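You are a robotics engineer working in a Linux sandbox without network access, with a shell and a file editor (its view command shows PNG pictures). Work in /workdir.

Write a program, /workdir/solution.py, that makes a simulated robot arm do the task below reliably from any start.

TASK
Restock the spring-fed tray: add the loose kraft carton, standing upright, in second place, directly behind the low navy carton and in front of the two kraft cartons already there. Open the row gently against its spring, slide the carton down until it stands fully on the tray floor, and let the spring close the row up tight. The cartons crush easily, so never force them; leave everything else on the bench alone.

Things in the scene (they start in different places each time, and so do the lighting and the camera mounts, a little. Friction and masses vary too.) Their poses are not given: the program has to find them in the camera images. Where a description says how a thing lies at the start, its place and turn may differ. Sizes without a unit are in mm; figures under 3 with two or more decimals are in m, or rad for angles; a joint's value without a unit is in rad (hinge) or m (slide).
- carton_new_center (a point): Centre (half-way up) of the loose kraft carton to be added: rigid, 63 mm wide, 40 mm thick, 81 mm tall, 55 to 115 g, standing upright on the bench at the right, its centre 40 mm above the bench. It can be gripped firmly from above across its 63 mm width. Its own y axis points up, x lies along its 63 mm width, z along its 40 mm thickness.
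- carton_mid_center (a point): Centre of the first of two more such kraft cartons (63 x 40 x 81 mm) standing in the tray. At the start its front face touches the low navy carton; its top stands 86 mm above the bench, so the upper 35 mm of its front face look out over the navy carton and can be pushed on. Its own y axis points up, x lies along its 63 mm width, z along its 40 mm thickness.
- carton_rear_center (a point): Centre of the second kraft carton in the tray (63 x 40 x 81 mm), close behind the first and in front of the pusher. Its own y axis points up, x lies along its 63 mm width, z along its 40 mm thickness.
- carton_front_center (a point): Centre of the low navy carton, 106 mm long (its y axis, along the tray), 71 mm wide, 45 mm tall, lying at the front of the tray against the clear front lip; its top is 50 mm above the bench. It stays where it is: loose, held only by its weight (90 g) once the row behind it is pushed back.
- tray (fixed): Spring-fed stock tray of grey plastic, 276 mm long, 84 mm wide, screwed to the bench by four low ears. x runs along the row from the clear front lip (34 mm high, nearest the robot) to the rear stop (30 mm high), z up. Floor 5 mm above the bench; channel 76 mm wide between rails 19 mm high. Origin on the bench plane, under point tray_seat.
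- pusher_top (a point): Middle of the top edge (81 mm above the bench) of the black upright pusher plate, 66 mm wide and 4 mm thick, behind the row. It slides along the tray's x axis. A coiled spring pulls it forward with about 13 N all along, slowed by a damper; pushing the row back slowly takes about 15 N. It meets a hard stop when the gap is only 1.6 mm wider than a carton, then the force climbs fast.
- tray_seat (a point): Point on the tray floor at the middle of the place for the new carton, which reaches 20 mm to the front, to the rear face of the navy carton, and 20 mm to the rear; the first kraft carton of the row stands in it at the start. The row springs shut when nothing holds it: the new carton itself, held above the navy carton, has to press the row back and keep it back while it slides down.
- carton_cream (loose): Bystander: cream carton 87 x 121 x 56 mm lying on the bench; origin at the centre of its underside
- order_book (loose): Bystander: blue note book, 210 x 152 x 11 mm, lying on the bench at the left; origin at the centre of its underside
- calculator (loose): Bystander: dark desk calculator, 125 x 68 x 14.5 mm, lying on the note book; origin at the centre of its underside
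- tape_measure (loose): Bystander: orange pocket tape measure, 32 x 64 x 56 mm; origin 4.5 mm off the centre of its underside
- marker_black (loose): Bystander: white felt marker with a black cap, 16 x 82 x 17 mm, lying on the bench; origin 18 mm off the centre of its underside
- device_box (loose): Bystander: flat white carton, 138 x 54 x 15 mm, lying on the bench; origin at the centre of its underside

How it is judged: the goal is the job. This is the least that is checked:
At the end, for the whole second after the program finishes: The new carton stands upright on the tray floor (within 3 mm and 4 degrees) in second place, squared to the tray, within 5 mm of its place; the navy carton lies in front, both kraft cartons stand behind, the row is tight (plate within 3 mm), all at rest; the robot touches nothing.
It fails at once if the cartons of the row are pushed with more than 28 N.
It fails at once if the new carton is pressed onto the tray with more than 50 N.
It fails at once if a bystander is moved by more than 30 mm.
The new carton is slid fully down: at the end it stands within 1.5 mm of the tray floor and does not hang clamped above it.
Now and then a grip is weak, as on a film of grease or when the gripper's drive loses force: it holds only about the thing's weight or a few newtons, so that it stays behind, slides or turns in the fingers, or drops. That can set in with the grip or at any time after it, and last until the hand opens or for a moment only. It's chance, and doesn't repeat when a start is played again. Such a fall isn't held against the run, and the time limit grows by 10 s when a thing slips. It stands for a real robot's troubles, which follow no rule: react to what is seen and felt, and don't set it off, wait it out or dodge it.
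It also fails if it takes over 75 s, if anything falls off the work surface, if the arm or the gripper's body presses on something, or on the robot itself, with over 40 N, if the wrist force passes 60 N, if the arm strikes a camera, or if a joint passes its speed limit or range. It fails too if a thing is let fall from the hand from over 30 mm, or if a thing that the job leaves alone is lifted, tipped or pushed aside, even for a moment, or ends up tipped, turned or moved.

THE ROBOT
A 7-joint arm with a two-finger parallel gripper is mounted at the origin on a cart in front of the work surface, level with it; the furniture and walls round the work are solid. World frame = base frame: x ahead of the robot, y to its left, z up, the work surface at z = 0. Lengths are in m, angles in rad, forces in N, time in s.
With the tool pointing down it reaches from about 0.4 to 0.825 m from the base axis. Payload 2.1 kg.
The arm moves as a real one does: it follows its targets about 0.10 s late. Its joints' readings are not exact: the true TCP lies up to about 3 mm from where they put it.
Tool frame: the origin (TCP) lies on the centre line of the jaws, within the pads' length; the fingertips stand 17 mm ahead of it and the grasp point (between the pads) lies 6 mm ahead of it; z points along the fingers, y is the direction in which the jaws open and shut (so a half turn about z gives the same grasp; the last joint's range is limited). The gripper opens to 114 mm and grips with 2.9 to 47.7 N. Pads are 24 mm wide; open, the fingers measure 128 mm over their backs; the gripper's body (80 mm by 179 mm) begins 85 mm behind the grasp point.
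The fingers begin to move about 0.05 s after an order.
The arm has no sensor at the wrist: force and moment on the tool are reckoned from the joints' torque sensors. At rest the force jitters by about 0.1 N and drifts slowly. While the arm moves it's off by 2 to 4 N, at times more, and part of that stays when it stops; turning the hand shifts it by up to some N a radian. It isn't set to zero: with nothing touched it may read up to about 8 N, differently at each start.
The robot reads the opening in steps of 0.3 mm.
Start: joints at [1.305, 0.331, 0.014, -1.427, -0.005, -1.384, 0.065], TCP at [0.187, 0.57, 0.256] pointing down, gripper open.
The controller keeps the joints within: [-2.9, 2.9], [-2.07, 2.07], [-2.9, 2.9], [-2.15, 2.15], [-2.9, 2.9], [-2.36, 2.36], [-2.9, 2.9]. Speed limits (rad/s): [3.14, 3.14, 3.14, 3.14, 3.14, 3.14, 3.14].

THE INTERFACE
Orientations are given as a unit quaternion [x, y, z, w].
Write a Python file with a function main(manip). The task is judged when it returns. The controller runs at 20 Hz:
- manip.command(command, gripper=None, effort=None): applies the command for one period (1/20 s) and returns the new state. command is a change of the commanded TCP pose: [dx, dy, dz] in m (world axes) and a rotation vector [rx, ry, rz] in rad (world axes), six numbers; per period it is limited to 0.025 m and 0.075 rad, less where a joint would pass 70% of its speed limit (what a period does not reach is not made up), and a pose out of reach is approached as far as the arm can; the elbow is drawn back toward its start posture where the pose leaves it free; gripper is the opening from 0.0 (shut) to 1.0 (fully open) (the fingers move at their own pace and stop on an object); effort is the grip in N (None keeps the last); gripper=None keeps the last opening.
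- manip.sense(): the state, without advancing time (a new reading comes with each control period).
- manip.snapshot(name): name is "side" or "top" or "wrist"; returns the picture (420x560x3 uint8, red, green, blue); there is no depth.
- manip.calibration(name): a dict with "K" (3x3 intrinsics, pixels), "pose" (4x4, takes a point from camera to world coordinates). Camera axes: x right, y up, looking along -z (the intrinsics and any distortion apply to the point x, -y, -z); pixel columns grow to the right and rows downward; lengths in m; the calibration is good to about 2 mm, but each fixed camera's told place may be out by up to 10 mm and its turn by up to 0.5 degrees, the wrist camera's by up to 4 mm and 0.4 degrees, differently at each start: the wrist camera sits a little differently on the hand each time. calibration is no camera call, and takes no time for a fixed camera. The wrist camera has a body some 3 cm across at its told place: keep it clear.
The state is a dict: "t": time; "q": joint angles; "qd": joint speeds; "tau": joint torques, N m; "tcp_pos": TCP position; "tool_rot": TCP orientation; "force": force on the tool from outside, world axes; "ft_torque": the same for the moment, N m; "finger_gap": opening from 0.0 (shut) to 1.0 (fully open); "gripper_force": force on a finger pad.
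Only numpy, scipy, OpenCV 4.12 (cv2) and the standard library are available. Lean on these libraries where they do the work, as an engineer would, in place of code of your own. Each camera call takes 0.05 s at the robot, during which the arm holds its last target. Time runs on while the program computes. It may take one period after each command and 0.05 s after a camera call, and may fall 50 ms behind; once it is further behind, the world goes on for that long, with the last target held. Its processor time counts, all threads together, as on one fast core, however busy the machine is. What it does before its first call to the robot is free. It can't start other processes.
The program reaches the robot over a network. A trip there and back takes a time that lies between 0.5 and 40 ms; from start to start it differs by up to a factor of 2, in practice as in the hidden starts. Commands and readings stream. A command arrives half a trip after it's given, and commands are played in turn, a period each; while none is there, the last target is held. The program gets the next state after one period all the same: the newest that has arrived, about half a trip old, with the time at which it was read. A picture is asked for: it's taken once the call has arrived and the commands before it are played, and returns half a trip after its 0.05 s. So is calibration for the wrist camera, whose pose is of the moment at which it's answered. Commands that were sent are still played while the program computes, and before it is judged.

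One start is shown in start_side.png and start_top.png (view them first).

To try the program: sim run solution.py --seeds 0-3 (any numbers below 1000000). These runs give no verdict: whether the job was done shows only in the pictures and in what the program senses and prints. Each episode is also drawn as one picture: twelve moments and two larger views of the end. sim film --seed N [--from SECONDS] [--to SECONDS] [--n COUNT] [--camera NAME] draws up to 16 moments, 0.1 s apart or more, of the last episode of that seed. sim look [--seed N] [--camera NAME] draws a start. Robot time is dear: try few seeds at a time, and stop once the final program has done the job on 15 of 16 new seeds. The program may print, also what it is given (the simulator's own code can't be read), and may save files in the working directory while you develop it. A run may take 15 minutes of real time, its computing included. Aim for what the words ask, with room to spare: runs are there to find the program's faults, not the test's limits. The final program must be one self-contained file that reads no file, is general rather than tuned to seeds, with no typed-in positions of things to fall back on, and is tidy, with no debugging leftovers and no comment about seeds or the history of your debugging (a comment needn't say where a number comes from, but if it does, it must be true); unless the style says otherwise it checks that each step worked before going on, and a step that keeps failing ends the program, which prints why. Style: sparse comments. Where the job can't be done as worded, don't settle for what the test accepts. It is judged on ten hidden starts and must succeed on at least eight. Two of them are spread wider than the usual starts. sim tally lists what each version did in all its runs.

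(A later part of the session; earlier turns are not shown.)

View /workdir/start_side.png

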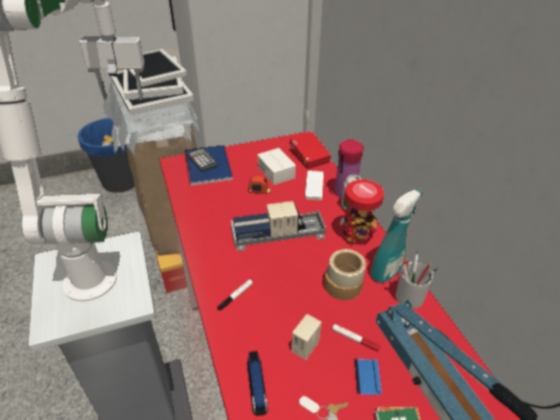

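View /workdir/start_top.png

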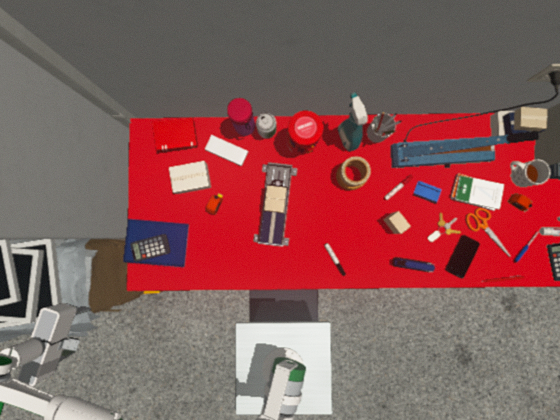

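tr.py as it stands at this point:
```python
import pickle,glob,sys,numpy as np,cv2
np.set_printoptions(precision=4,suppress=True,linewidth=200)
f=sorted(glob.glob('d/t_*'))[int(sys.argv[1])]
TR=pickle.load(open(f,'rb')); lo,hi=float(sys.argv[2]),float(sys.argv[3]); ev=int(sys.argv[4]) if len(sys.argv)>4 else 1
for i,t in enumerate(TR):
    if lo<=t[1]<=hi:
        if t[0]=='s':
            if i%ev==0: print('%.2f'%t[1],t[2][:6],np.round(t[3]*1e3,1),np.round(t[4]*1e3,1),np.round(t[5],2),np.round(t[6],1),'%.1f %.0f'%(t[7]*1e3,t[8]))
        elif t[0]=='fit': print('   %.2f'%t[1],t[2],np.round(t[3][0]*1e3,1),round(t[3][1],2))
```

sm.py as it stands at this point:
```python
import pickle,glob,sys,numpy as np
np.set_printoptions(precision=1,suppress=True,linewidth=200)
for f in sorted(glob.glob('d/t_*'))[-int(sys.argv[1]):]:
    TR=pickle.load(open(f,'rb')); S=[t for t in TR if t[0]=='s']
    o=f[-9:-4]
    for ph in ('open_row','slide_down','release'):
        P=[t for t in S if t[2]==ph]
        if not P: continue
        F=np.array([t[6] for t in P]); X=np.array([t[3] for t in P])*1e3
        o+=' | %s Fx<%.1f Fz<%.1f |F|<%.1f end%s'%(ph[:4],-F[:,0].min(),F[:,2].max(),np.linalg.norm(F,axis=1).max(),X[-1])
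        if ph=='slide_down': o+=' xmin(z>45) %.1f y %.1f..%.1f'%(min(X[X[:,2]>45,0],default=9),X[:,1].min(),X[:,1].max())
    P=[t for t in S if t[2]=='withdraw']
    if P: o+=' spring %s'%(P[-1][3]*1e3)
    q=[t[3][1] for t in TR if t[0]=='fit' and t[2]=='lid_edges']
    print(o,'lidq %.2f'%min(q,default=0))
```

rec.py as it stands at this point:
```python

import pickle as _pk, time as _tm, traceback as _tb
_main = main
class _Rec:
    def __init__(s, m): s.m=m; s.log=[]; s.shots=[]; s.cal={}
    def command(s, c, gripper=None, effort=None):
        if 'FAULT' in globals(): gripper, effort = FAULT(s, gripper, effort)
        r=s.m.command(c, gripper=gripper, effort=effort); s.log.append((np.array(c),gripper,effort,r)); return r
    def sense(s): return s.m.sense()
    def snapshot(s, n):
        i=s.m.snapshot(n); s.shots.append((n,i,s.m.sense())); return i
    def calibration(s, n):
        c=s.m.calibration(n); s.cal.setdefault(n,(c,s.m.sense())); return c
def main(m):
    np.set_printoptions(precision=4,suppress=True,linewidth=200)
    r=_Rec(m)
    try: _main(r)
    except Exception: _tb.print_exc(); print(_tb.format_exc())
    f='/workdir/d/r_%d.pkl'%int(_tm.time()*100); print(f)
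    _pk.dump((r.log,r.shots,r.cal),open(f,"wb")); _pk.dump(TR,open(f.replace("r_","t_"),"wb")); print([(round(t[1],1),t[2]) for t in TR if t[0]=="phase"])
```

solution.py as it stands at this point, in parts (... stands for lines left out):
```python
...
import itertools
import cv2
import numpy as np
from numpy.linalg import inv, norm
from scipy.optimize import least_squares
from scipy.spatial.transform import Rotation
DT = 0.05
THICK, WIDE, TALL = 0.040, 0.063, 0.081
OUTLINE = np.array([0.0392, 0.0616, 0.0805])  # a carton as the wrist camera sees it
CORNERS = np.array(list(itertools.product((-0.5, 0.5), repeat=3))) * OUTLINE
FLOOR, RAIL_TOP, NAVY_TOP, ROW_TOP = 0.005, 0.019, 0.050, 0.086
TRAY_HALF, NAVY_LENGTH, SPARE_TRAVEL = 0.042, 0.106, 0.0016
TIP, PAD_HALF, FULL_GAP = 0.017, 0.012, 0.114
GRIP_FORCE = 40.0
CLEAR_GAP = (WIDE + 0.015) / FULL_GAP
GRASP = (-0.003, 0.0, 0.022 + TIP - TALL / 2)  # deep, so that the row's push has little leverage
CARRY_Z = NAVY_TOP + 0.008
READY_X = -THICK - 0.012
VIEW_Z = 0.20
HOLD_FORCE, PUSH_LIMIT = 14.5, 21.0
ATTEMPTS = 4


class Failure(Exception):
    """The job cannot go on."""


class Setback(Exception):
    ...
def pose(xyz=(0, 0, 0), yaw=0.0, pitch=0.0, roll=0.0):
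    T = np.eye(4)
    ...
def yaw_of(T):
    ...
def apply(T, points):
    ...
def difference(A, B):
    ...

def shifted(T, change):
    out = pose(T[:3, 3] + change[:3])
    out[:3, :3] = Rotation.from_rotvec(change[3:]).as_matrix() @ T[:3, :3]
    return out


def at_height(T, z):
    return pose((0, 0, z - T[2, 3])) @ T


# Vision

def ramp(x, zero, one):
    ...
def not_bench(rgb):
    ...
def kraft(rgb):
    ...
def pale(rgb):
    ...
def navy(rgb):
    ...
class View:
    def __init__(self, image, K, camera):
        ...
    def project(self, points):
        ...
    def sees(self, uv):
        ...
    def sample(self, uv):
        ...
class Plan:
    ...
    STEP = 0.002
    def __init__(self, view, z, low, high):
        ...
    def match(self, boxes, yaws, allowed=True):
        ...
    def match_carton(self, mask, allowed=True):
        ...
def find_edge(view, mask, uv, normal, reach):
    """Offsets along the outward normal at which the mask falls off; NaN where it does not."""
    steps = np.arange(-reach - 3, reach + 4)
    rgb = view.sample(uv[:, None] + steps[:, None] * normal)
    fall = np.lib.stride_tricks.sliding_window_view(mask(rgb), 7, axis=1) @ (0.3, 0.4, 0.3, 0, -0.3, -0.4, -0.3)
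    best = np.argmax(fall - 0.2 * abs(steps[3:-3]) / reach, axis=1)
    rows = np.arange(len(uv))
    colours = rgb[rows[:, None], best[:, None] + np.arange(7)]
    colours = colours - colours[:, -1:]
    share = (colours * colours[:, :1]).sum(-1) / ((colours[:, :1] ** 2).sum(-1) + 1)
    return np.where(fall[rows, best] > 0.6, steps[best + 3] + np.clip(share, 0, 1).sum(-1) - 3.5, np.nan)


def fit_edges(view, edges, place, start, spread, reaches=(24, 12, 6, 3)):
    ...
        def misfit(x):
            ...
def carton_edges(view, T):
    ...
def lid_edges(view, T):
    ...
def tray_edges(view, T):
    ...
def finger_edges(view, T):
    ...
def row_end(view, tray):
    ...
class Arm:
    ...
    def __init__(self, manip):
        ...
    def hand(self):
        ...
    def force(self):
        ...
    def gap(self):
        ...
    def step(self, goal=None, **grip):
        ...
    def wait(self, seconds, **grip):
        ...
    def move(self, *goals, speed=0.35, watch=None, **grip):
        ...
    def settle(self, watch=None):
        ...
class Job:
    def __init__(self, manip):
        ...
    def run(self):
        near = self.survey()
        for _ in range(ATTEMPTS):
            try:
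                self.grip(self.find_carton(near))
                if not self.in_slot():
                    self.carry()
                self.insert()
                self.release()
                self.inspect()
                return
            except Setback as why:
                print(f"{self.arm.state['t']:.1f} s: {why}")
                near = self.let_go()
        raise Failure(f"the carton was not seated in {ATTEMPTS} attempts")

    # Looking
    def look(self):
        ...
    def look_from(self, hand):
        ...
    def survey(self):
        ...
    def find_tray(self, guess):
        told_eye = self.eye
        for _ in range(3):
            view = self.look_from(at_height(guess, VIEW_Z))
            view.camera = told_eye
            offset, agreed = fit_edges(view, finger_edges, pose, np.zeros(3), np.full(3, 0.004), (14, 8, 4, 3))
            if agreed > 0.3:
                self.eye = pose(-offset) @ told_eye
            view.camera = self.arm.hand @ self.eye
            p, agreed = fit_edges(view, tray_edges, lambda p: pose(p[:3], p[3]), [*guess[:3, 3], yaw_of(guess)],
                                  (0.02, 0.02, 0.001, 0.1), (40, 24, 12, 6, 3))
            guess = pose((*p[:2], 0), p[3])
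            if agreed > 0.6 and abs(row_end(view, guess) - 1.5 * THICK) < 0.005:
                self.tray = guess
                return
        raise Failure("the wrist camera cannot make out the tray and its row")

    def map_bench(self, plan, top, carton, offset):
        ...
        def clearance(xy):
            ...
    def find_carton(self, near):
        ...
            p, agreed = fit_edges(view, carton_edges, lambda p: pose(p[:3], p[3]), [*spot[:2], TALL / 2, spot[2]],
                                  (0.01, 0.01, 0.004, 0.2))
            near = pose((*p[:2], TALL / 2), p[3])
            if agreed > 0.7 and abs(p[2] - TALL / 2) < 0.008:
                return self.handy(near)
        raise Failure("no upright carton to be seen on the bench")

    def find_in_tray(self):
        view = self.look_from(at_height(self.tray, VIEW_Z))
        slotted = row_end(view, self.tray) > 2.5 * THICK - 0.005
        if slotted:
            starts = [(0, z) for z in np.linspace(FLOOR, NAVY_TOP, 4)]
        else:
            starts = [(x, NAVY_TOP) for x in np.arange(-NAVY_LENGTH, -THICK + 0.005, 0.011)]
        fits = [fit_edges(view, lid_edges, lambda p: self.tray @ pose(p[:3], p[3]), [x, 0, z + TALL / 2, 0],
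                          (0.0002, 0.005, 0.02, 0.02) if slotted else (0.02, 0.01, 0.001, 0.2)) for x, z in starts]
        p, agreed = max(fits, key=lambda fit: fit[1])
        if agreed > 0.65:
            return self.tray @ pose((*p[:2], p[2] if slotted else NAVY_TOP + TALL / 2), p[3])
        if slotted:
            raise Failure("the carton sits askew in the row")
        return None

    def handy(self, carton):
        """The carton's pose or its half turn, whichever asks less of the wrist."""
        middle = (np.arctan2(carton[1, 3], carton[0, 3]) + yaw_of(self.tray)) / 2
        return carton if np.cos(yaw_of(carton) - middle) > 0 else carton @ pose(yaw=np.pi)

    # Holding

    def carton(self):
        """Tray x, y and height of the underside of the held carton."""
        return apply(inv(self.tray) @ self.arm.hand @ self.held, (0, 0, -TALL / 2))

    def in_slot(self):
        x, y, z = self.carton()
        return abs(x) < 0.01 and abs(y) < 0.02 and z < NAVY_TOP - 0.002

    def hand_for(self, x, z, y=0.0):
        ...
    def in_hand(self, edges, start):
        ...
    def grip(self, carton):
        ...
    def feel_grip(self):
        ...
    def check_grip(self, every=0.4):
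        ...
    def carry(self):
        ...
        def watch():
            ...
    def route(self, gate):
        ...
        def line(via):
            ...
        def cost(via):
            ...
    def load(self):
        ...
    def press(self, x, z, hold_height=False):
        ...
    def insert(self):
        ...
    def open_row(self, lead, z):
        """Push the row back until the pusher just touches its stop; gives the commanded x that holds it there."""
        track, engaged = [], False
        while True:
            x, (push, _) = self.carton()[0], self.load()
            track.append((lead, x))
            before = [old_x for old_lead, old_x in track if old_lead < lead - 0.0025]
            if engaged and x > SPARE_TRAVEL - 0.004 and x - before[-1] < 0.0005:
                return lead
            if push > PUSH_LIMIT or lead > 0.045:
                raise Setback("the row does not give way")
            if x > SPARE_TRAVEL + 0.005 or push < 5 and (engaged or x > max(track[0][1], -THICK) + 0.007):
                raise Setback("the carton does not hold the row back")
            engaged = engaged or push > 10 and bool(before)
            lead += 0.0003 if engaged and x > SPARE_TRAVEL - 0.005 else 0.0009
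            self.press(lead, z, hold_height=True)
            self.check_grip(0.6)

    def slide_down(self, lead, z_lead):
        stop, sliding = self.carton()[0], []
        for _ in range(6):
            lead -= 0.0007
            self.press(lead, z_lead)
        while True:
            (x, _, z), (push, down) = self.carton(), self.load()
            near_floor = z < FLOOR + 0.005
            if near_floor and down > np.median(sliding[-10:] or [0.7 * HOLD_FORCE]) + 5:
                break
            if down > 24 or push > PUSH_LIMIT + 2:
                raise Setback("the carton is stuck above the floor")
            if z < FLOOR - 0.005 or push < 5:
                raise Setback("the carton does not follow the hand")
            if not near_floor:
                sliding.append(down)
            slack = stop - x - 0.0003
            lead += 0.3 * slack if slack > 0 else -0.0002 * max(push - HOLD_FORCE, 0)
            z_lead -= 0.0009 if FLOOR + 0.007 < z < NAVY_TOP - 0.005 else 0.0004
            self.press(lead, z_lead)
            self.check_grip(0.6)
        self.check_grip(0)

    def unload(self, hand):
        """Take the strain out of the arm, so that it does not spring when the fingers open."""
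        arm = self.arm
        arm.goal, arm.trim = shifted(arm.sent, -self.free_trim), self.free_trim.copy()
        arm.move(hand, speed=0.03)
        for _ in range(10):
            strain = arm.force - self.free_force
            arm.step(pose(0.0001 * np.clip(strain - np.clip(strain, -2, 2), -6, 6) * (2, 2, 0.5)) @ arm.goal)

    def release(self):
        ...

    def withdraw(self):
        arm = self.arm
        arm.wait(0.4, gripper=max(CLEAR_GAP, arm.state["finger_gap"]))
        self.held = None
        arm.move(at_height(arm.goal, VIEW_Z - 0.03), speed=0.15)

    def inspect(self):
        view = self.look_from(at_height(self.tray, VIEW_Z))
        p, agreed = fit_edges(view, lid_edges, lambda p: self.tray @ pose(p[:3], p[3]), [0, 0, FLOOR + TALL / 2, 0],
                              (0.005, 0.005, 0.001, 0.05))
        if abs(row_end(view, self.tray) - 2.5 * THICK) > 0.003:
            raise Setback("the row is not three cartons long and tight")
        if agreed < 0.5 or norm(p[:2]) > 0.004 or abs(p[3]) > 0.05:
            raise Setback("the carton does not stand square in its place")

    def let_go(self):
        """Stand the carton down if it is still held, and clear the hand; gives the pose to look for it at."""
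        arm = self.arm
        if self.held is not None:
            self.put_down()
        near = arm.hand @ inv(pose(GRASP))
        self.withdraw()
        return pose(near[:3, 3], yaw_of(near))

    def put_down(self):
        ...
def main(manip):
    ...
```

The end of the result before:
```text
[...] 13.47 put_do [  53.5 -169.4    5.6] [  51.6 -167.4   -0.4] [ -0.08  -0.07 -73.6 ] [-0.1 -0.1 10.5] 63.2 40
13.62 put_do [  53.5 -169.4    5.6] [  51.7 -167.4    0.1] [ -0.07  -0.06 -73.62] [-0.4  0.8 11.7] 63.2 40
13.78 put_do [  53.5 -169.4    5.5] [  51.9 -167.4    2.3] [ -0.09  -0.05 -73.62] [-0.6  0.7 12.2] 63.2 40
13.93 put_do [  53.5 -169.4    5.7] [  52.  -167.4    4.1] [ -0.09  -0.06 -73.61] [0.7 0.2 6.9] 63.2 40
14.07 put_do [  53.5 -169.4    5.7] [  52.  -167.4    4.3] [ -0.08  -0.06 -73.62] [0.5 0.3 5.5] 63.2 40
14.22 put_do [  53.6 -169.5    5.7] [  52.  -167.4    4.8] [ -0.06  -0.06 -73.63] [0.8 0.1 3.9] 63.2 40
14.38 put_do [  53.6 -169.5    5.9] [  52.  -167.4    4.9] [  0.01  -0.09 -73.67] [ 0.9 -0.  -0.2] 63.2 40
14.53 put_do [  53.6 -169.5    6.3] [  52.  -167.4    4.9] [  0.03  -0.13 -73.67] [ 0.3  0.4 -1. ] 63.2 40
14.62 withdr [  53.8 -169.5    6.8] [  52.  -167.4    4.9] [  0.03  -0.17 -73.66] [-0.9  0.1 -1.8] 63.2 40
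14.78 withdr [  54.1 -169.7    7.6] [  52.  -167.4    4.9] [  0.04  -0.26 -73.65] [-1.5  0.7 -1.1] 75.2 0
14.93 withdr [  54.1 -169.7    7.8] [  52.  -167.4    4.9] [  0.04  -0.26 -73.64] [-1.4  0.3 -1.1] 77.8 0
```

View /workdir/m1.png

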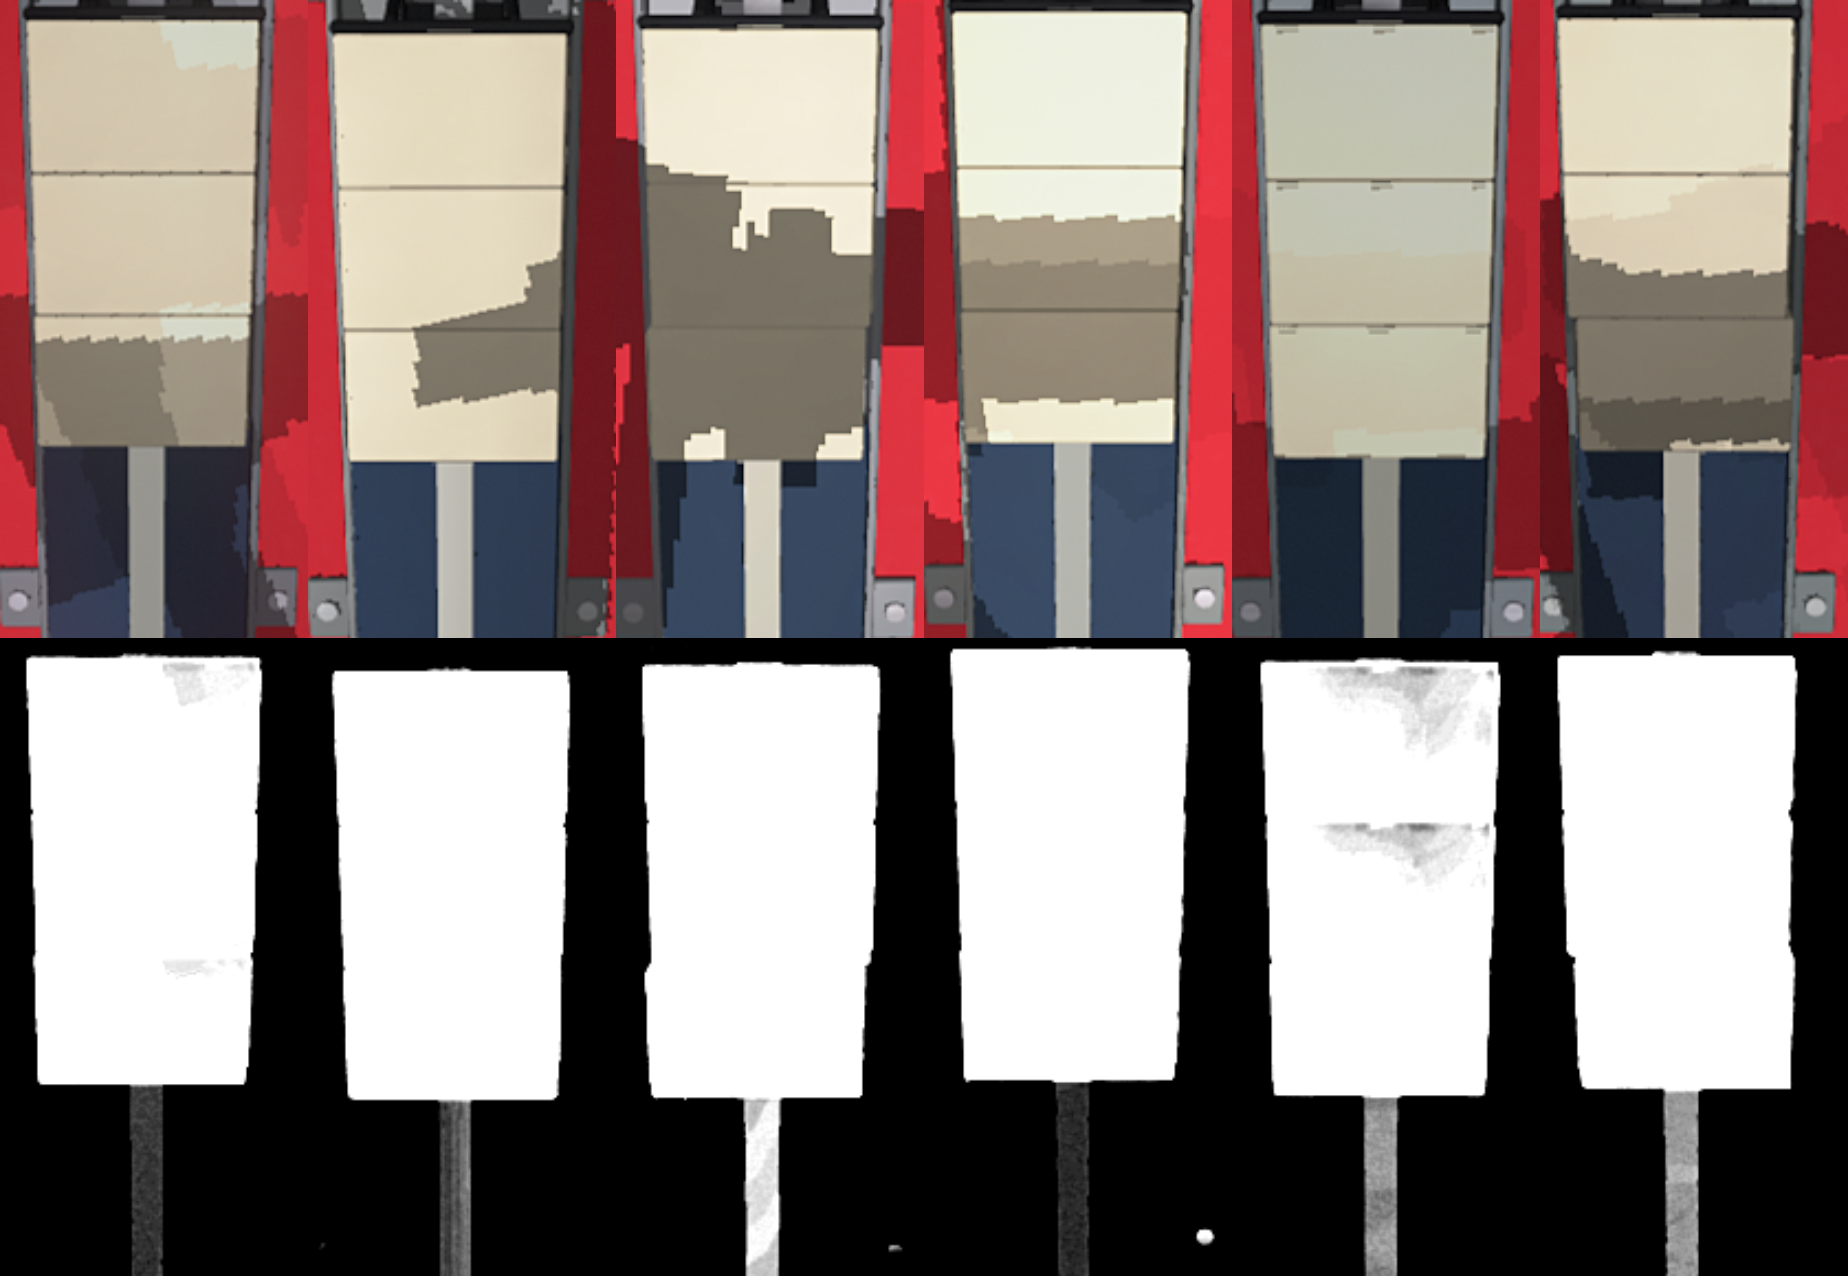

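```bash
cd /workdir; python3 tr.py -5 15 29 2 | grep -v lid_
```

```text
15.06 open_r [-46.2   0.1  58.6] [-47.    1.1  55.8] [ 0.07 -0.1  -0.02] [-3.8 -0.1 -0.4] 63.2 40
15.16 open_r [-44.2   0.2  58.6] [-45.2   1.1  55.7] [ 0.08 -0.12 -0.02] [-4.8 -1.  -0.6] 63.2 40
15.27 open_r [-42.7  -0.   58.5] [-44.3   1.1  55.7] [ 0.05 -0.07 -0.03] [-3.2 -1.8 -0.9] 63.2 40
15.37 open_r [-41.9  -0.3  58.5] [-42.5   1.1  55.7] [-0.01  0.02 -0.02] [-2.8 -0.5 -0.6] 63.2 40
15.47 open_r [-40.1  -0.1  58.5] [-40.7   1.1  55.7] [-0.    0.01 -0.01] [-2.3 -0.9  1.9] 63.2 40
15.57 open_r [-40.2  -0.7  58.5] [-38.9   1.1  55.7] [-0.16  0.28 -0.07] [-4.2  0.2  1.7] 63.2 40
15.67 open_r [-40.2  -0.9  58.2] [-37.1   1.1  55.7] [-0.19  0.47 -0.14] [-6.7 -0.1  3.1] 63.2 40
15.77 open_r [-40.2  -0.9  57.8] [-35.3   1.1  55.9] [-0.15  0.55 -0.12] [-10.6  -0.4   5.4] 63.2 40
15.88 open_r [-40.2  -0.9  57.8] [-34.4   1.1  56.3] [-0.11  0.59 -0.1 ] [-13.   -0.    6.5] 63.2 40
15.97 open_r [-40.1  -1.   57.8] [-32.6   1.1  57.2] [-0.08  0.6  -0.09] [-14.2   0.4   6. ] 63.2 40
16.07 open_r [-40.   -1.   57.8] [-30.8   1.1  57.9] [-0.06  0.6  -0.09] [-15.6   0.4   5.5] 63.2 40
16.18 open_r [-39.9  -1.   57.9] [-29.1   1.1  58.6] [-0.04  0.58 -0.08] [-16.5   0.5   5.2] 63.2 40
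16.27 open_r [-39.3  -1.   58. ] [-27.3   1.1  59.1] [-0.06  0.5  -0.05] [-16.1  -0.5   3.4] 63.2 40
16.38 open_r [-38.   -1.1  58. ] [-25.5   1.1  59.3] [-0.05  0.35 -0.04] [-16.5  -0.    1.9] 63.2 40
16.49 open_r [-36.5  -1.1  58. ] [-24.6   1.1  59.4] [-0.05  0.2  -0.03] [-15.2   0.    1.9] 63.2 40
16.59 open_r [-35.5  -1.1  57.9] [-22.8   1.1  59.5] [-0.04  0.15 -0.03] [-16.7   0.4   2. ] 63.2 40
16.69 open_r [-34.1  -1.1  57.9] [-21.    1.2  59.7] [-0.05  0.12 -0.02] [-16.4  -1.    1.1] 63.2 40
16.79 open_r [-32.6  -1.1  57.9] [-19.2   1.2  59.9] [-0.06  0.08 -0.01] [-16.6  -2.4   0.5] 63.2 40
16.89 open_r [-31.1  -1.1  57.9] [-17.4   1.2  60. ] [-0.08  0.06  0.  ] [-17.3  -2.9   1.1] 63.2 40
16.99 open_r [-29.5  -1.1  58. ] [-15.6   1.3  60.2] [-0.09  0.03  0.02] [-16.6  -2.8  -0.1] 63.2 40
17.11 open_r [-27.7  -1.2  58. ] [-14.7   1.3  60.2] [-0.09 -0.03  0.04] [-16.5  -1.9  -0.5] 63.2 40
17.21 open_r [-26.6  -1.1  58. ] [-12.9   1.3  60.4] [-0.07 -0.01  0.03] [-17.8  -1.8  -0.8] 63.2 40
17.31 open_r [-24.9  -1.1  58. ] [-11.1   1.4  60.5] [-0.04 -0.02  0.02] [-17.7  -2.2  -0.5] 63.2 40
17.41 open_r [-23.1  -1.1  58. ] [-9.3  1.4 60.6] [-0.02 -0.01  0.02] [-17.8  -2.   -0.9] 63.2 40
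17.51 open_r [-21.5  -1.1  58.1] [-7.5  1.5 60.8] [-0.02  0.02  0.02] [-16.5  -2.3  -1.8] 63.2 40
17.61 open_r [-19.8  -1.1  58.1] [-5.7  1.5 60.9] [-0.02  0.04  0.01] [-16.7  -2.8  -0.9] 63.2 40
17.73 open_r [-18.1  -1.1  58.1] [-4.8  1.5 60.9] [-0.01  0.01  0.01] [-16.6  -2.7  -1.1] 63.2 40
17.82 open_r [-17.1  -1.1  58.1] [-3.   1.6 61. ] [-0.01  0.03  0.01] [-17.3  -2.1  -0.6] 63.2 40
17.93 open_r [-15.6  -1.1  58.1] [-1.2  1.7 61.1] [-0.02  0.05  0.  ] [-17.7  -2.6  -0.9] 63.2 40
18.02 open_r [-13.9  -1.1  58.1] [ 0.6  1.7 61.2] [-0.02  0.06 -0.  ] [-16.6  -3.1  -0.3] 63.2 40
18.12 open_r [-12.2  -1.1  58.2] [ 2.4  1.8 61.3] [-0.02  0.05 -0.  ] [-17.3  -2.   -0. ] 63.2 40
18.23 open_r [-10.5  -1.1  58.2] [ 4.2  1.9 61.4] [-0.02  0.05 -0.01] [-16.8  -1.5   1.2] 63.2 40
18.33 open_r [-8.8 -1.1 58.2] [ 5.1  1.9 61.5] [-0.01  0.01 -0.01] [-17.   -1.1   0.1] 63.2 40
18.43 open_r [-7.7 -1.1 58.2] [ 6.9  2.  61.5] [-0.01  0.03 -0.01] [-18.1  -1.4   0.6] 63.2 40
18.53 open_r [-6.2 -1.1 58.2] [ 8.7  2.  61.6] [-0.02  0.05 -0.01] [-18.   -2.1  -0.9] 63.2 40
18.63 open_r [-4.5 -1.2 58.2] [10.5  2.1 61.7] [-0.02  0.05 -0.01] [-18.3  -2.1  -1.4] 63.2 40
18.73 open_r [-2.8 -1.2 58.2] [12.3  2.2 61.8] [-0.02  0.04 -0.01] [-17.9  -2.4  -1.3] 63.2 40
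18.83 open_r [-1.1 -1.2 58.2] [12.9  2.2 61.8] [-0.02  0.02 -0.02] [-17.6  -1.6  -0.6] 63.2 40
18.94 open_r [-0.1 -1.2 58.3] [13.2  2.3 61.8] [-0.01 -0.02 -0.02] [-17.1  -1.3  -1.5] 63.2 40
19.04 open_r [ 0.3 -1.2 58.3] [13.8  2.3 61.9] [-0.   -0.02 -0.02] [-17.5  -1.8  -1.6] 63.2 40
19.14 open_r [ 0.8 -1.2 58.3] [14.4  2.4 61.9] [-0.01 -0.01 -0.02] [-17.8  -1.6  -2.1] 63.2 40
19.24 open_r [ 1.4 -1.2 58.3] [15.   2.5 62. ] [-0.01  0.   -0.02] [-17.6  -1.4  -1.8] 63.2 40
19.34 open_r [ 1.9 -1.2 58.4] [15.6  2.6 62. ] [-0.01  0.01 -0.02] [-17.1  -1.7  -1.8] 63.2 40
19.44 open_r [ 2.4 -1.2 58.4] [16.2  2.6 62. ] [-0.01  0.03 -0.02] [-16.8  -2.   -2.2] 63.2 40
19.55 open_r [ 2.4 -1.2 58.3] [16.5  2.7 62.1] [-0.02  0.09 -0.02] [-18.   -1.9  -1.7] 63.2 40
19.65 open_r [ 2.4 -1.1 58.3] [17.1  2.7 62.1] [-0.03  0.13 -0.02] [-18.9  -1.9  -1.1] 63.2 40
19.75 open_r [ 2.4 -1.1 58.2] [17.7  2.8 62.2] [-0.04  0.17 -0.02] [-19.4  -2.3  -0.5] 63.2 40
19.85 open_r [ 2.4 -1.1 58.2] [18.3  2.9 62.2] [-0.04  0.19 -0.02] [-20.1  -2.4  -0.1] 63.2 40
19.90 slide_ [ 2.4 -1.1 58.2] [17.6  2.9 62.2] [-0.05  0.2  -0.02] [-20.2  -2.3  -0. ] 63.2 40
20.00 slide_ [ 2.4 -1.1 58.2] [16.2  2.9 62.2] [-0.04  0.2  -0.02] [-20.   -2.2  -0.3] 63.2 40
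20.10 slide_ [ 2.4 -1.  58.3] [14.8  3.  62.2] [-0.04  0.15 -0.09] [-20.8  -3.5  -1.5] 63.2 40
20.20 slide_ [ 2.5 -1.  58.3] [13.   3.  61.8] [ 0.   -0.04 -0.09] [-19.6  -3.3  -2.9] 63.2 40
20.32 slide_ [ 2.5 -1.  58.2] [12.   3.  61.4] [ 0.05 -0.25 -0.09] [-17.8  -3.1  -3.2] 63.2 40
20.42 slide_ [ 2.5 -1.  58. ] [10.8  3.  60.6] [ 0.07 -0.37 -0.08] [-16.4  -3.6  -3.2] 63.2 40
20.52 slide_ [ 2.4 -1.  57.9] [10.2  3.1 59.8] [ 0.08 -0.41 -0.07] [-15.5  -3.5  -1.9] 63.2 40
20.62 slide_ [ 2.4 -1.  57.9] [ 9.8  3.1 59. ] [ 0.08 -0.41 -0.07] [-15.4  -3.3  -2.1] 63.2 40
20.72 slide_ [ 2.4 -1.  57.9] [ 9.5  3.1 58.2] [ 0.09 -0.4  -0.05] [-15.1  -3.9  -2.1] 63.2 40
20.82 slide_ [ 2.3 -1.  57.8] [ 9.3  3.1 57.4] [ 0.08 -0.36 -0.03] [-15.   -4.3   1. ] 63.2 40
20.93 slide_ [ 2.1 -1.  57.6] [ 9.2  3.2 57. ] [ 0.07 -0.31  0.  ] [-14.7  -4.    4.2] 63.2 40
21.03 slide_ [ 2.1 -0.8 57.3] [ 9.1  3.2 56.2] [ 0.09 -0.28  0.02] [-13.8  -2.8   4.1] 63.2 40
21.13 slide_ [ 2.1 -0.5 56.4] [ 9.1  3.2 55.4] [ 0.1  -0.2   0.03] [-13.9  -2.1   4.7] 63.2 40
21.23 slide_ [ 2.  -0.3 55.7] [ 9.1  3.2 54.6] [ 0.09 -0.11  0.02] [-14.7  -2.7   5.4] 63.2 40
21.33 slide_ [ 2.  -0.1 55. ] [ 9.2  3.2 53.8] [ 0.07 -0.04  0.02] [-14.1  -2.1   5.4] 63.2 40
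21.43 slide_ [ 2.  -0.  54.3] [ 9.2  3.2 53. ] [0.04 0.01 0.03] [-13.1  -1.6   5. ] 63.2 40
21.55 slide_ [ 1.9 -0.  53.8] [ 9.2  3.2 52.6] [0.02 0.04 0.03] [-13.2  -1.8   6. ] 63.2 40
21.65 slide_ [ 1.9  0.  53.4] [ 9.3  3.2 51.8] [0.01 0.06 0.02] [-13.6  -2.4   6.7] 63.2 40
21.75 slide_ [ 2.   0.1 52.9] [ 9.4  3.2 51. ] [0.   0.08 0.01] [-14.9  -2.4   7.6] 63.2 40
21.85 slide_ [ 2.   0.2 52.5] [ 9.4  3.2 50.2] [ 0.    0.09 -0.  ] [-15.2  -3.5   7.6] 63.2 40
21.95 slide_ [ 2.   0.3 52.1] [ 9.5  3.2 49.4] [ 0.    0.11 -0.02] [-15.5  -4.3   8.5] 63.2 40
22.05 slide_ [ 2.   0.4 51.7] [ 9.5  3.2 48.6] [ 0.01  0.12 -0.04] [-16.5  -5.1   9. ] 63.2 40
22.16 slide_ [ 2.   0.5 51.1] [ 9.6  3.2 48.2] [ 0.03  0.1  -0.04] [-17.4  -3.9  10. ] 63.2 40
22.26 slide_ [ 2.   0.6 50.6] [ 9.6  3.2 47.4] [ 0.05  0.08 -0.05] [-17.2  -3.2  10.4] 63.2 40
22.36 slide_ [ 2.   0.7 49.8] [ 9.6  3.2 46.6] [ 0.07  0.05 -0.05] [-17.6  -3.1  10.1] 63.2 40
22.46 slide_ [ 2.   0.8 48.9] [ 9.6  3.2 45.8] [ 0.07  0.03 -0.05] [-17.5  -4.8   9.8] 63.2 40
22.56 slide_ [ 2.   1.  48.1] [ 9.7  3.2 45. ] [ 0.07  0.02 -0.05] [-17.5  -4.9   9. ] 63.2 40
22.66 slide_ [ 2.   1.1 47.3] [ 9.7  3.2 44.2] [ 0.05  0.01 -0.05] [-17.9  -4.5   8.8] 63.2 40
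22.77 slide_ [ 2.   1.1 46.5] [ 9.7  3.2 43.8] [ 0.04  0.   -0.04] [-17.8  -4.7   9.7] 63.2 40
22.87 slide_ [ 2.   1.2 46. ] [ 9.7  3.1 43. ] [ 0.03  0.   -0.04] [-17.5  -3.7   9.6] 63.2 40
22.97 slide_ [ 2.   1.2 45.2] [ 9.7  3.  42.2] [ 0.03  0.   -0.03] [-18.   -3.   10.2] 63.2 40
23.07 slide_ [ 2.   1.3 44.4] [ 9.8  2.9 40.9] [ 0.02 -0.   -0.03] [-18.4  -3.   11. ] 63.2 40
23.17 slide_ [ 2.   1.3 43.1] [ 9.8  2.8 39.1] [ 0.02 -0.   -0.03] [-18.8  -2.9  10.9] 63.2 40
23.27 slide_ [ 2.   1.3 41.4] [ 9.8  2.6 37.3] [ 0.02 -0.01 -0.03] [-18.8  -1.5  11. ] 63.2 40
23.38 slide_ [ 2.   1.3 39.8] [ 9.8  2.5 36.4] [ 0.01 -0.01 -0.02] [-19.4  -0.8  10.5] 63.2 40
23.48 slide_ [ 2.   1.2 38.6] [ 9.9  2.4 34.6] [-0.   -0.01 -0.01] [-19.1  -2.6  10.9] 63.2 40
23.57 slide_ [ 2.   1.2 36.8] [ 9.9  2.3 32.8] [-0.01 -0.01  0.01] [-19.2  -1.5  10.8] 63.2 40
23.68 slide_ [ 2.   1.1 35. ] [ 9.9  2.2 31. ] [-0.03 -0.02  0.02] [-19.   -1.1  10.2] 63.2 40
23.77 slide_ [ 2.   1.  33.2] [ 9.9  2.2 29.2] [-0.05 -0.02  0.04] [-19.7  -2.4  10.6] 63.2 40
23.88 slide_ [ 2.   1.  31.4] [10.   2.2 27.4] [-0.05 -0.02  0.04] [-17.9  -2.5  12.4] 63.2 40
23.98 slide_ [ 2.   1.  29.8] [10.   2.2 26.5] [-0.05 -0.02  0.04] [-18.   -0.8  10.8] 63.2 40
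24.08 slide_ [ 2.   1.  28.6] [10.   2.2 24.7] [-0.04 -0.02  0.04] [-17.8  -1.   11.8] 63.2 40
24.18 slide_ [ 2.   1.1 26.8] [10.1  2.1 22.9] [-0.03 -0.02  0.04] [-16.8  -0.7  10.7] 63.2 40
24.28 slide_ [ 2.   1.2 25. ] [10.1  2.1 21.1] [-0.02 -0.02  0.04] [-16.9  -2.3  10. ] 63.2 40
24.38 slide_ [ 2.   1.3 23.2] [10.2  1.9 19.3] [-0.01 -0.02  0.05] [-16.8  -2.6   9.9] 63.2 40
24.48 slide_ [ 2.   1.3 21.4] [10.2  1.8 17.5] [ 0.01 -0.01  0.04] [-17.5  -1.9   9.6] 63.2 40
24.60 slide_ [ 2.   1.4 19.9] [10.2  1.7 16.6] [ 0.02 -0.    0.04] [-17.   -1.8  10.7] 63.2 40
24.70 slide_ [ 2.   1.4 18.7] [10.3  1.5 14.8] [ 0.02 -0.    0.03] [-17.1  -2.6  10. ] 63.2 40
24.80 slide_ [ 2.   1.3 17. ] [10.3  1.4 13. ] [ 0.03 -0.    0.03] [-18.2  -2.6  10.3] 63.2 40
24.90 slide_ [ 2.   1.3 15.2] [10.3  1.2 11.2] [ 0.02 -0.    0.03] [-16.8  -2.5  11.1] 63.2 40
25.00 slide_ [ 2.   1.2 13.4] [10.4  1.1  9.4] [0.01 0.   0.03] [-17.1  -1.7  10.3] 63.2 40
25.10 slide_ [ 2.   1.1 11.6] [10.4  1.   7.6] [0.01 0.   0.03] [-17.8  -0.4   9.7] 63.2 40
25.22 slide_ [ 2.  1. 10.] [10.4  1.   7.2] [-0.    0.01  0.02] [-17.3  -0.8   8.4] 63.2 40
25.32 slide_ [2.  1.  9.4] [10.5  1.   6.4] [-0.01  0.01  0.02] [-17.8  -0.9   7.7] 63.2 40
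25.42 slide_ [2.  1.  8.6] [10.5  1.   5.6] [-0.01  0.01  0.02] [-18.4  -0.7   8.7] 63.2 40
25.52 slide_ [2.  0.9 7.8] [10.5  1.   4.8] [-0.01  0.01  0.02] [-18.9  -1.5  10.1] 63.2 40
25.62 slide_ [2.  0.9 7. ] [10.6  1.   4. ] [-0.01  0.01  0.02] [-18.8  -1.8  10.2] 63.2 40
25.72 slide_ [2.  0.9 6.2] [10.6  1.   3.2] [-0.01  0.01  0.01] [-18.5  -2.    9.5] 63.2 40
25.82 slide_ [2.  0.8 5.5] [10.6  1.   2.8] [-0.01  0.01  0.01] [-18.1  -1.4  10.4] 63.2 40
25.93 slide_ [2.  0.8 5. ] [10.7  1.   2. ] [-0.01  0.02  0.01] [-17.4  -1.6  12.7] 63.2 40
26.02 slide_ [2.  0.8 5. ] [10.7  1.   1.2] [-0.02  0.03  0.01] [-18.6  -2.   17.1] 63.2 40
26.18 releas [2.  0.8 4.9] [10.7  1.   1.2] [-0.02  0.03  0.01] [-19.6  -2.7  19.5] 63.2 40
26.28 releas [2.  0.8 4.9] [10.2  1.   1.2] [-0.01  0.03  0.01] [-19.6  -2.7  19.4] 63.2 40
26.38 releas [2.  0.8 4.9] [8.7 1.1 1.3] [-0.01  0.04  0.01] [-19.5  -3.1  19.4] 63.2 40
26.48 releas [2.  0.8 4.9] [6.2 1.3 1.4] [-0.01  0.04 -0.  ] [-18.1  -3.   18.2] 63.2 40
26.58 releas [1.9 0.8 5. ] [3.3 1.5 1.5] [-0.    0.06 -0.03] [-14.9  -3.2  14.6] 63.2 40
26.68 releas [1.9 0.9 5. ] [0.6 1.7 1.7] [-0.01  0.08 -0.06] [-11.1  -3.2  11.2] 63.2 40
26.78 releas [1.6 0.9 5. ] [-1.2  1.9  1.7] [-0.01  0.13 -0.11] [-8.5 -2.7  9. ] 63.2 40
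26.88 releas [0.4 1.  5. ] [-1.9  1.9  1.8] [-0.04  0.3  -0.14] [-8.4 -3.3 10. ] 63.2 40
26.98 releas [-0.2  1.   5. ] [-1.9  1.9  1.8] [-0.05  0.38 -0.14] [-8.4 -2.3  9.5] 63.2 40
27.08 releas [-0.1  1.   5. ] [-4.3  1.3  2.4] [-0.04  0.33 -0.14] [-7.  -2.2  6.5] 63.2 40
27.18 releas [-0.   1.   5.1] [-5.8  1.   2.6] [ 0.02  0.07 -0.14] [-2.1 -1.1  0.5] 63.2 40
27.28 releas [0.1 1.  5.1] [-5.9  1.   2.6] [ 0.11 -0.19 -0.14] [-1.  -1.5  0. ] 63.2 40
27.38 releas [0.2 1.1 5.1] [-5.9  1.   2.6] [ 0.16 -0.31 -0.14] [ 0.1 -0.6 -2.3] 63.2 40
27.48 releas [0.2 1.1 5.2] [-5.9  1.   2.6] [ 0.17 -0.34 -0.14] [ 2.5 -0.7 -4.5] 63.2 40
27.53 withdr [0.2 1.1 5.2] [-5.9  1.   2.6] [ 0.17 -0.36 -0.14] [ 3.6 -0.4 -5.6] 63.2 40
27.63 withdr [-4.4 -1.9  5.6] [-5.9  1.   2.6] [-0.2   0.29 -0.11] [-0.  -1.3  1.3] 70.6 0
27.73 withdr [-4.4 -3.1  5.6] [-5.9  1.   2.6] [-0.22  0.31 -0.12] [-1.   0.8  0.4] 77.0 0
27.83 withdr [-2.5 -2.1  5.7] [-5.9  1.   2.6] [-0.05  0.01 -0.14] [-2.4 -2.8  0.2] 77.8 0
```

```bash
cd /workdir; cat > ed.py <<'E'
s=open('solution.py').read()
def rep(a,b):
    global s
    assert s.count(a)==1,(s.count(a),a)
    s=s.replace(a,b)
def save(): open('solution.py','w').write(s)
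E
python3 - <<'E'
from ed import *
rep("best[:, None] + np.arange(7)]","best[:, None] + np.arange(1, 6)]")
rep(".sum(-1) - 3.5, np.nan)",".sum(-1) - 2.5, np.nan)")
rep('''def at_height''','''def widened(factor):
    return np.diag([1, factor, 1, 1])


def at_height''')
rep('''            p, agreed = fit_edges(view, tray_edges, lambda p: pose(p[:3], p[3]), [*guess[:3, 3], yaw_of(guess)],
                                  (0.02, 0.02, 0.001, 0.1), (40, 24, 12, 6, 3))
            guess = pose((*p[:2], 0), p[3])
''','''            p, agreed = fit_edges(view, tray_edges, lambda p: pose((*p[:2], 0), p[2]) @ widened(p[3]),
                                  [*guess[:2, 3], yaw_of(guess), 1], (0.02, 0.02, 0.1, 0.002), (40, 24, 12, 6, 3))
            guess = pose((*p[:2], 0), p[2])
''')
a=s.index("    def find_in_tray"); b=s.index("    def handy")
rep(s[a:b],'''    def find_in_tray(self):
        view = self.look_from(at_height(self.tray, VIEW_Z))
        if row_end(view, self.tray) > 2.5 * THICK - 0.005:
            (y, z, yaw, _), agreed = self.fit_in_slot(view)
            if agreed < 0.5 or not FLOOR - 0.005 < z < NAVY_TOP + 0.005:
                raise Failure("the carton sits askew in the row")
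            return self.tray @ pose((0, y, np.clip(z, FLOOR, NAVY_TOP - 0.004) + TALL / 2), yaw)

        def on_navy(p):
            return self.tray @ pose((*p[:2], NAVY_TOP + TALL / 2), p[2])

        fits = [fit_edges(view, lid_edges, on_navy, (x, 0, 0), (0.02, 0.01, 0.2))
                for x in np.arange(-THICK, -NAVY_LENGTH - THICK / 2, -0.015)]
        p, agreed = max(fits, key=lambda fit: fit[1])
        return on_navy(p) if agreed > 0.6 else None

    def fit_in_slot(self, view):
        """The navy carton fixes x, so the front edge of the lid, seen from behind, tells the height."""
        def in_slot(p):
            return self.tray @ pose((0, p[0], p[1] + TALL / 2), p[2]) @ widened(p[3])

        fits = [fit_edges(view, lid_edges, in_slot, (0, z, 0, 1), (0.005, 0.02, 0.02, 0.02), (12, 6, 3))
                for z in np.linspace(FLOOR, NAVY_TOP, 4)]
        return max(fits, key=lambda fit: fit[1])

''')
a=s.index("    def inspect"); b=s.index("    def let_go")
rep(s[a:b],'''    def inspect(self):
        view = self.look_from(at_height(self.tray, VIEW_Z))
        if abs(row_end(view, self.tray) - 2.5 * THICK) > 0.003:
            raise Setback("the row is not three cartons long and tight")
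        (y, z, yaw, _), agreed = self.fit_in_slot(view)
        if agreed < 0.5 or abs(y) > 0.004 or z > FLOOR + 0.003 or abs(yaw) > 0.05:
            raise Setback("the carton does not stand square and level in its place")

''')
rep('''            track.append((lead, x))
            before = [old_x for old_lead, old_x in track if old_lead < lead - 0.0025]
            if engaged and x > SPARE_TRAVEL - 0.004 and x - before[-1] < 0.0005:''','''            if x < -THICK - 0.003 and push < 7:
                self.free_force = self.free_force + 0.25 * (self.arm.force - self.free_force)
            track.append((lead, x))
            before = [old_x for old_lead, old_x in track if old_lead < lead - 0.002]
            if engaged and x > SPARE_TRAVEL - 0.004 and x - before[-1] < 0.0004:''')
rep('''            slack = stop - x - 0.0003
            lead += 0.3 * slack if slack > 0 else -0.0002 * max(push - HOLD_FORCE, 0)
            z_lead -= 0.0009 if FLOOR + 0.007 < z < NAVY_TOP - 0.005 else 0.0004
''','''            entered = z < NAVY_TOP - 0.005
            slack = stop - x - 0.0005
            if slack > 0 and not entered:
                lead += 0.5 * slack
            else:
                lead += 0.00015 * np.clip(HOLD_FORCE - push, -4, 1 if entered else 0)
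            z_lead -= 0.0009 if entered and z > FLOOR + 0.007 else 0.0004
''')
rep("arm.step(pose(0.0001 * np.clip(strain - np.clip(strain, -2, 2), -6, 6) * (2, 2, 0.5)) @ arm.goal)","arm.step(pose(np.clip(strain - np.clip(strain, -3, 3), -5, 5) * (1e-4, 1e-4, 2e-5)) @ arm.goal)")
rep('''                near = self.let_go()
''','''                near = self.let_go()
                if self.arm.state["t"] > LAST_START:
                    raise Failure("no time is left for another attempt") from None
''')
rep("ATTEMPTS = 4","ATTEMPTS, LAST_START = 4, 62.0")
save()
E
cat > fault.py <<'E'

PLAN=__PLAN__
FS={'on':False,'done':False,'n':0}
import os as _os
_k=len([f for f in _os.listdir('/workdir/d') if f.startswith('k_')]); open('/workdir/d/k_%d'%_k,'w').close()
_case=PLAN[_k%len(PLAN)]; print('CASE',_case)
def FAULT(r,gripper,effort):
    j=JOB[0]
    if not FS['on'] and not FS['done'] and j.held is not None and j.phase==_case[0]:
        x,y,z=j.carton()
        if eval(_case[1]): FS['on']=True; print('fault at',j.arm.state['t'],x,y,z)
    if FS['on']:
        FS['n']+=1
        if gripper is not None and gripper>0: FS['on']=False; FS['done']=True; return gripper,40.
        if _case[2]=='weak': return gripper,2.9
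        if _case[2]=='blip':
            if FS['n']<=5: return gripper,2.9
            FS['on']=False; FS['done']=True; return gripper,40.
        if _case[2]=='drop':
            if FS['n']<=_case[3]: return .0645/FULL_GAP,2.9
            return 0.,2.9
    return gripper,effort
_c=_Rec.command
def _cmd(s,*a,**k):
    r=dict(_c(s,*a,**k))
    if FS['on'] or FS['done'] and FS['n']<9:
        r['gripper_force']=40.
        if FS['done']: FS['n']+=1
    return r
_Rec.command=_cmd
E
cat > runf.sh <<'E'
rm -f d/k_*; (cat solution.py dbg.py rec.py; python3 -c "import sys;print(open('fault.py').read().replace('__PLAN__',sys.argv[1]))" "$2") > run2.py; sim run run2.py --seeds $1
E
bash runf.sh 5 "[('open_row','x>-.015','weak')]";  bash runf.sh 6 "[('slide_down','z<.053','weak')]"; bash runf.sh 7 "[('slide_down','z<.032','weak')]"; bash runf.sh 2 "[('carry','y>-.25','drop',5)]"; python3 sm.py 4
```

```text
seed 5: ran (30.27 s, 0.28 s of it while the program computed)
  peaks (forces smoothed over 0.04 s; joint_speed as a share of its limit): {'wrist_N': 15.85, 'joint_speed': 0.4}
  printed:
    CASE ('open_row', 'x>-.015', 'weak')
    2.8 finger_edges [ 0.0022 -0.0011  0.0003] 0.77
    2.8 tray_edges [ 0.4947  0.1631 -0.1242  0.9951] 0.97
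    row_end 0.06
    5.3 carton_edges [ 0.4431 -0.404   0.0412  0.6501] 1.0
    9.0 carton_edges [ 0.0028  0.0005  0.0001  0.0024 -0.0012] 0.98
    fault at 19.8 -0.014787593344515786 -0.0010512336691553604 0.058041627278746726
    19.9 s: the carton slipped in the fingers
    row_end 0.0595
    25.2 lid_edges [-0.0486 -0.0063  0.0011] 0.04
    25.2 lid_edges [-0.0606 -0.006  -0.0477] 0.01
    25.2 lid_edges [-0.0771 -0.0082 -0.1324] 0.03
    25.2 lid_edges [-0.085  0.     0.   ] 0.0
    25.2 lid_edges [-0.1  0.   0. ] 0.0
    25.2 lid_edges [-0.115  0.     0.   ] 0.0
    26.3 carton_edges [ 0.5852  0.2824 -0.0146 -0.4752] 0.02
    27.6 carton_edges [ 0.6464  0.3645  0.0374 -0.0359] 0.42
    29.0 carton_edges [ 0.6438  0.3733  0.107  -0.0402] 0.47
    stopped: no upright carton to be seen on the bench
    /workdir/d/r_179921621798.pkl
    [(2.8, 'find_carton'), (5.3, 'grip'), (9.0, 'carry'), (16.4, 'open_row'), (19.9, 'let_go'), (19.9, 'put_down'), (22.9, 'withdraw'), (24.2, 'find_carton')]
seed 5 drawn, picture: /workdir/pics/film_12_5.png
1 run
seed 6: ran (50.08 s, 0.38 s of it while the program computed)
  peaks (forces smoothed over 0.04 s; joint_speed as a share of its limit): {'wrist_N': 26.98, 'joint_speed': 0.28}
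  printed:
    CASE ('slide_down', 'z<.053', 'weak')
    3.2 finger_edges [-0.0007 -0.0014  0.0051] 0.94
    3.2 tray_edges [ 0.5014 -0.0033 -0.0646  0.9895] 0.95
    row_end 0.0595
    5.2 carton_edges [ 0.4895 -0.3548  0.0404 -0.235 ] 1.0
    9.1 carton_edges [ 0.0025  0.0005  0.001  -0.0004 -0.003 ] 0.99
    fault at 21.2667 0.0012445792543143378 -0.0009699411608574603 0.05299441379303033
    21.3 s: the carton does not follow the hand
    row_end 0.0595
    27.7 lid_edges [-0.041  -0.0005  0.0063] 0.91
    27.7 lid_edges [-0.041  -0.0005  0.0064] 0.91
    27.7 lid_edges [-0.0702 -0.0006  0.0052] 0.12
    27.7 lid_edges [-0.085  0.     0.   ] 0.0
    27.7 lid_edges [-0.1  0.   0. ] 0.0
    27.7 lid_edges [-0.115  0.     0.   ] 0.0
    31.5 carton_edges [ 0.0028  0.0004  0.0001  0.0019 -0.0097] 0.73
    row_end 0.099
    48.8 lid_edges [0.0004 0.0052 0.0014 0.9873] 0.93
    48.8 lid_edges [0.0004 0.0052 0.0014 0.9873] 0.93
    48.8 lid_edges [0.0004 0.0053 0.0012 0.9872] 0.93
    48.8 lid_edges [0.0004 0.0053 0.0013 0.9872] 0.93
    the carton is seated and the row is closed
    /workdir/d/r_179921631732.pkl
    [(3.2, 'find_carton'), (5.2, 'grip'), (9.1, 'carry'), (14.2, 'open_row'), (19.2, 'slide_down'), (21.3, 'let_go'), (21.3, 'put_down'), (25.3, 'withdraw'), (26.7, 'find_carton'), (27.7, 'grip'), (31.5, 'carry'), (33.4, 'open_row'), (38.4, 'slide_down'), (44.7, 'release'), (46.1, 'withdraw'), (47.8, 'inspect')]
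seed 6 drawn, picture: /workdir/pics/film_13_6.png
1 run
seed 7: ran (40.07 s, 0.5 s of it while the program computed)
  peaks (forces smoothed over 0.04 s; joint_speed as a share of its limit): {'wrist_N': 26.87, 'joint_speed': 0.54}
  printed:
    CASE ('slide_down', 'z<.032', 'weak')
    3.1 finger_edges [-0.0007  0.0007  0.0031] 0.95
    3.1 tray_edges [ 0.4988  0.0549 -0.1522  0.9918] 0.95
    row_end 0.06
    5.0 carton_edges [ 0.5406 -0.227   0.0398  0.9034] 0.98
    9.0 carton_edges [ 0.0035  0.0007 -0.0003  0.0014  0.005 ] 1.0
    fault at 23.4333 0.0017957059781324937 0.00047521245195036415 0.031201523849093096
    23.6 s: the carton does not follow the hand
    row_end 0.0995
    27.2 lid_edges [-0.      0.0302 -0.0011  1.0103] 0.94
    27.2 lid_edges [-0.      0.0302 -0.001   1.0106] 0.94
    27.2 lid_edges [-0.      0.0302 -0.0013  1.0096] 0.92
    27.2 lid_edges [-0.      0.0302 -0.0014  1.01  ] 0.92
    row_end 0.0995
    38.6 lid_edges [ 0.0006  0.0057 -0.0037  0.9958] 0.9
    38.6 lid_edges [ 0.0004  0.0057 -0.0001  0.9919] 0.88
    38.6 lid_edges [ 0.0005  0.0057 -0.0052  0.9914] 0.9
    38.6 lid_edges [ 0.0005  0.0057 -0.005   0.99  ] 0.91
    the carton is seated and the row is closed
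    /workdir/d/r_179921639651.pkl
    [(3.1, 'find_carton'), (5.0, 'grip'), (9.0, 'carry'), (14.3, 'open_row'), (19.4, 'slide_down'), (23.6, 'let_go'), (23.6, 'put_down'), (24.6, 'withdraw'), (26.2, 'find_carton'), (27.2, 'grip'), (31.1, 'open_row'), (31.9, 'slide_down'), (34.4, 'release'), (35.9, 'withdraw'), (37.6, 'inspect')]
seed 7 drawn, picture: /workdir/pics/film_14_7.png
1 run
seed 2: ran (40.18 s, 0.63 s of it while the program computed)
  peaks (forces smoothed over 0.04 s; joint_speed as a share of its limit): {'wrist_N': 27.12, 'joint_speed': 0.42}
  printed:
    CASE ('carry', 'y>-.25', 'drop', 5)
    3.1 finger_edges [-0.0035 -0.0007  0.0011] 0.98
    3.1 tray_edges [ 0.4673  0.1084 -0.2385  0.9944] 0.95
    row_end 0.0605
    5.1 carton_edges [ 0.4804 -0.2693  0.0408  0.3735] 1.0
    8.7 carton_edges [ 0.0025  0.0006  0.0003 -0.0009 -0.0007] 1.0
    fault at 11.6833 0.07953815628502392 -0.24856879690081266 0.05928077108615379
    11.9 s: the carton slipped in the fingers
    14.8 carton_edges [ 0.4805 -0.1187  0.0401  0.2268] 1.0
    18.3 carton_edges [ 0.0027  0.0005  0.0003 -0.0033 -0.0024] 0.99
    row_end 0.0995
    38.7 lid_edges [ 0.0004  0.0061 -0.0018  0.9901] 0.99
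    38.7 lid_edges [ 0.0004  0.0061 -0.0012  0.9897] 0.99
    38.7 lid_edges [ 0.0003  0.0062 -0.0021  0.9889] 0.99
    38.7 lid_edges [ 0.0003  0.0062 -0.002   0.9888] 0.99
    the carton is seated and the row is closed
    /workdir/d/r_179921648312.pkl
    [(3.1, 'find_carton'), (5.1, 'grip'), (8.7, 'carry'), (11.9, 'let_go'), (11.9, 'put_down'), (12.5, 'withdraw'), (13.9, 'find_carton'), (14.8, 'grip'), (18.3, 'carry'), (23.5, 'open_row'), (28.5, 'slide_down'), (34.6, 'release'), (36.0, 'withdraw'), (37.7, 'inspect')]
seed 2 drawn, picture: /workdir/pics/film_15_2.png
1 run
21798 | open Fx<15.6 Fz<5.0 |F|<15.6 end[-6.   0.  60.1] spring [ 4.   0.9 62.1] lidq 0.00
31732 | open Fx<16.6 Fz<6.3 |F|<16.8 end[ 1.8 -1.1 57.7] | slid Fx<18.1 Fz<16.3 |F|<23.4 end[1.5 0.3 4.9] xmin(z>45) 1.2 y -1.1..0.3 | rele Fx<17.3 Fz<19.7 |F|<25.9 end[-0.7  0.3  4.9] spring [ 0.6 -0.1  4.7] lidq 0.00
39651 | open Fx<16.9 Fz<6.2 |F|<17.2 end[-0.6  0.4 30.1] | slid Fx<18.0 Fz<15.2 |F|<22.5 end[-0.2  0.7  5.1] xmin(z>45) 1.9 y -1.5..3.1 | rele Fx<17.5 Fz<19.5 |F|<26.2 end[-0.3  0.8  5.2] spring [-0.   5.3  5.9] lidq 0.88
48312 | open Fx<16.8 Fz<5.8 |F|<17.1 end[ 1.5 -0.8 57.8] | slid Fx<18.2 Fz<14.6 |F|<22.0 end[1.1 0.6 5. ] xmin(z>45) 1.2 y -0.8..0.7 | rele Fx<17.3 Fz<18.5 |F|<25.2 end[-1.1  0.7  5. ] spring [1.9 1.  5.1] lidq 0.03
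```

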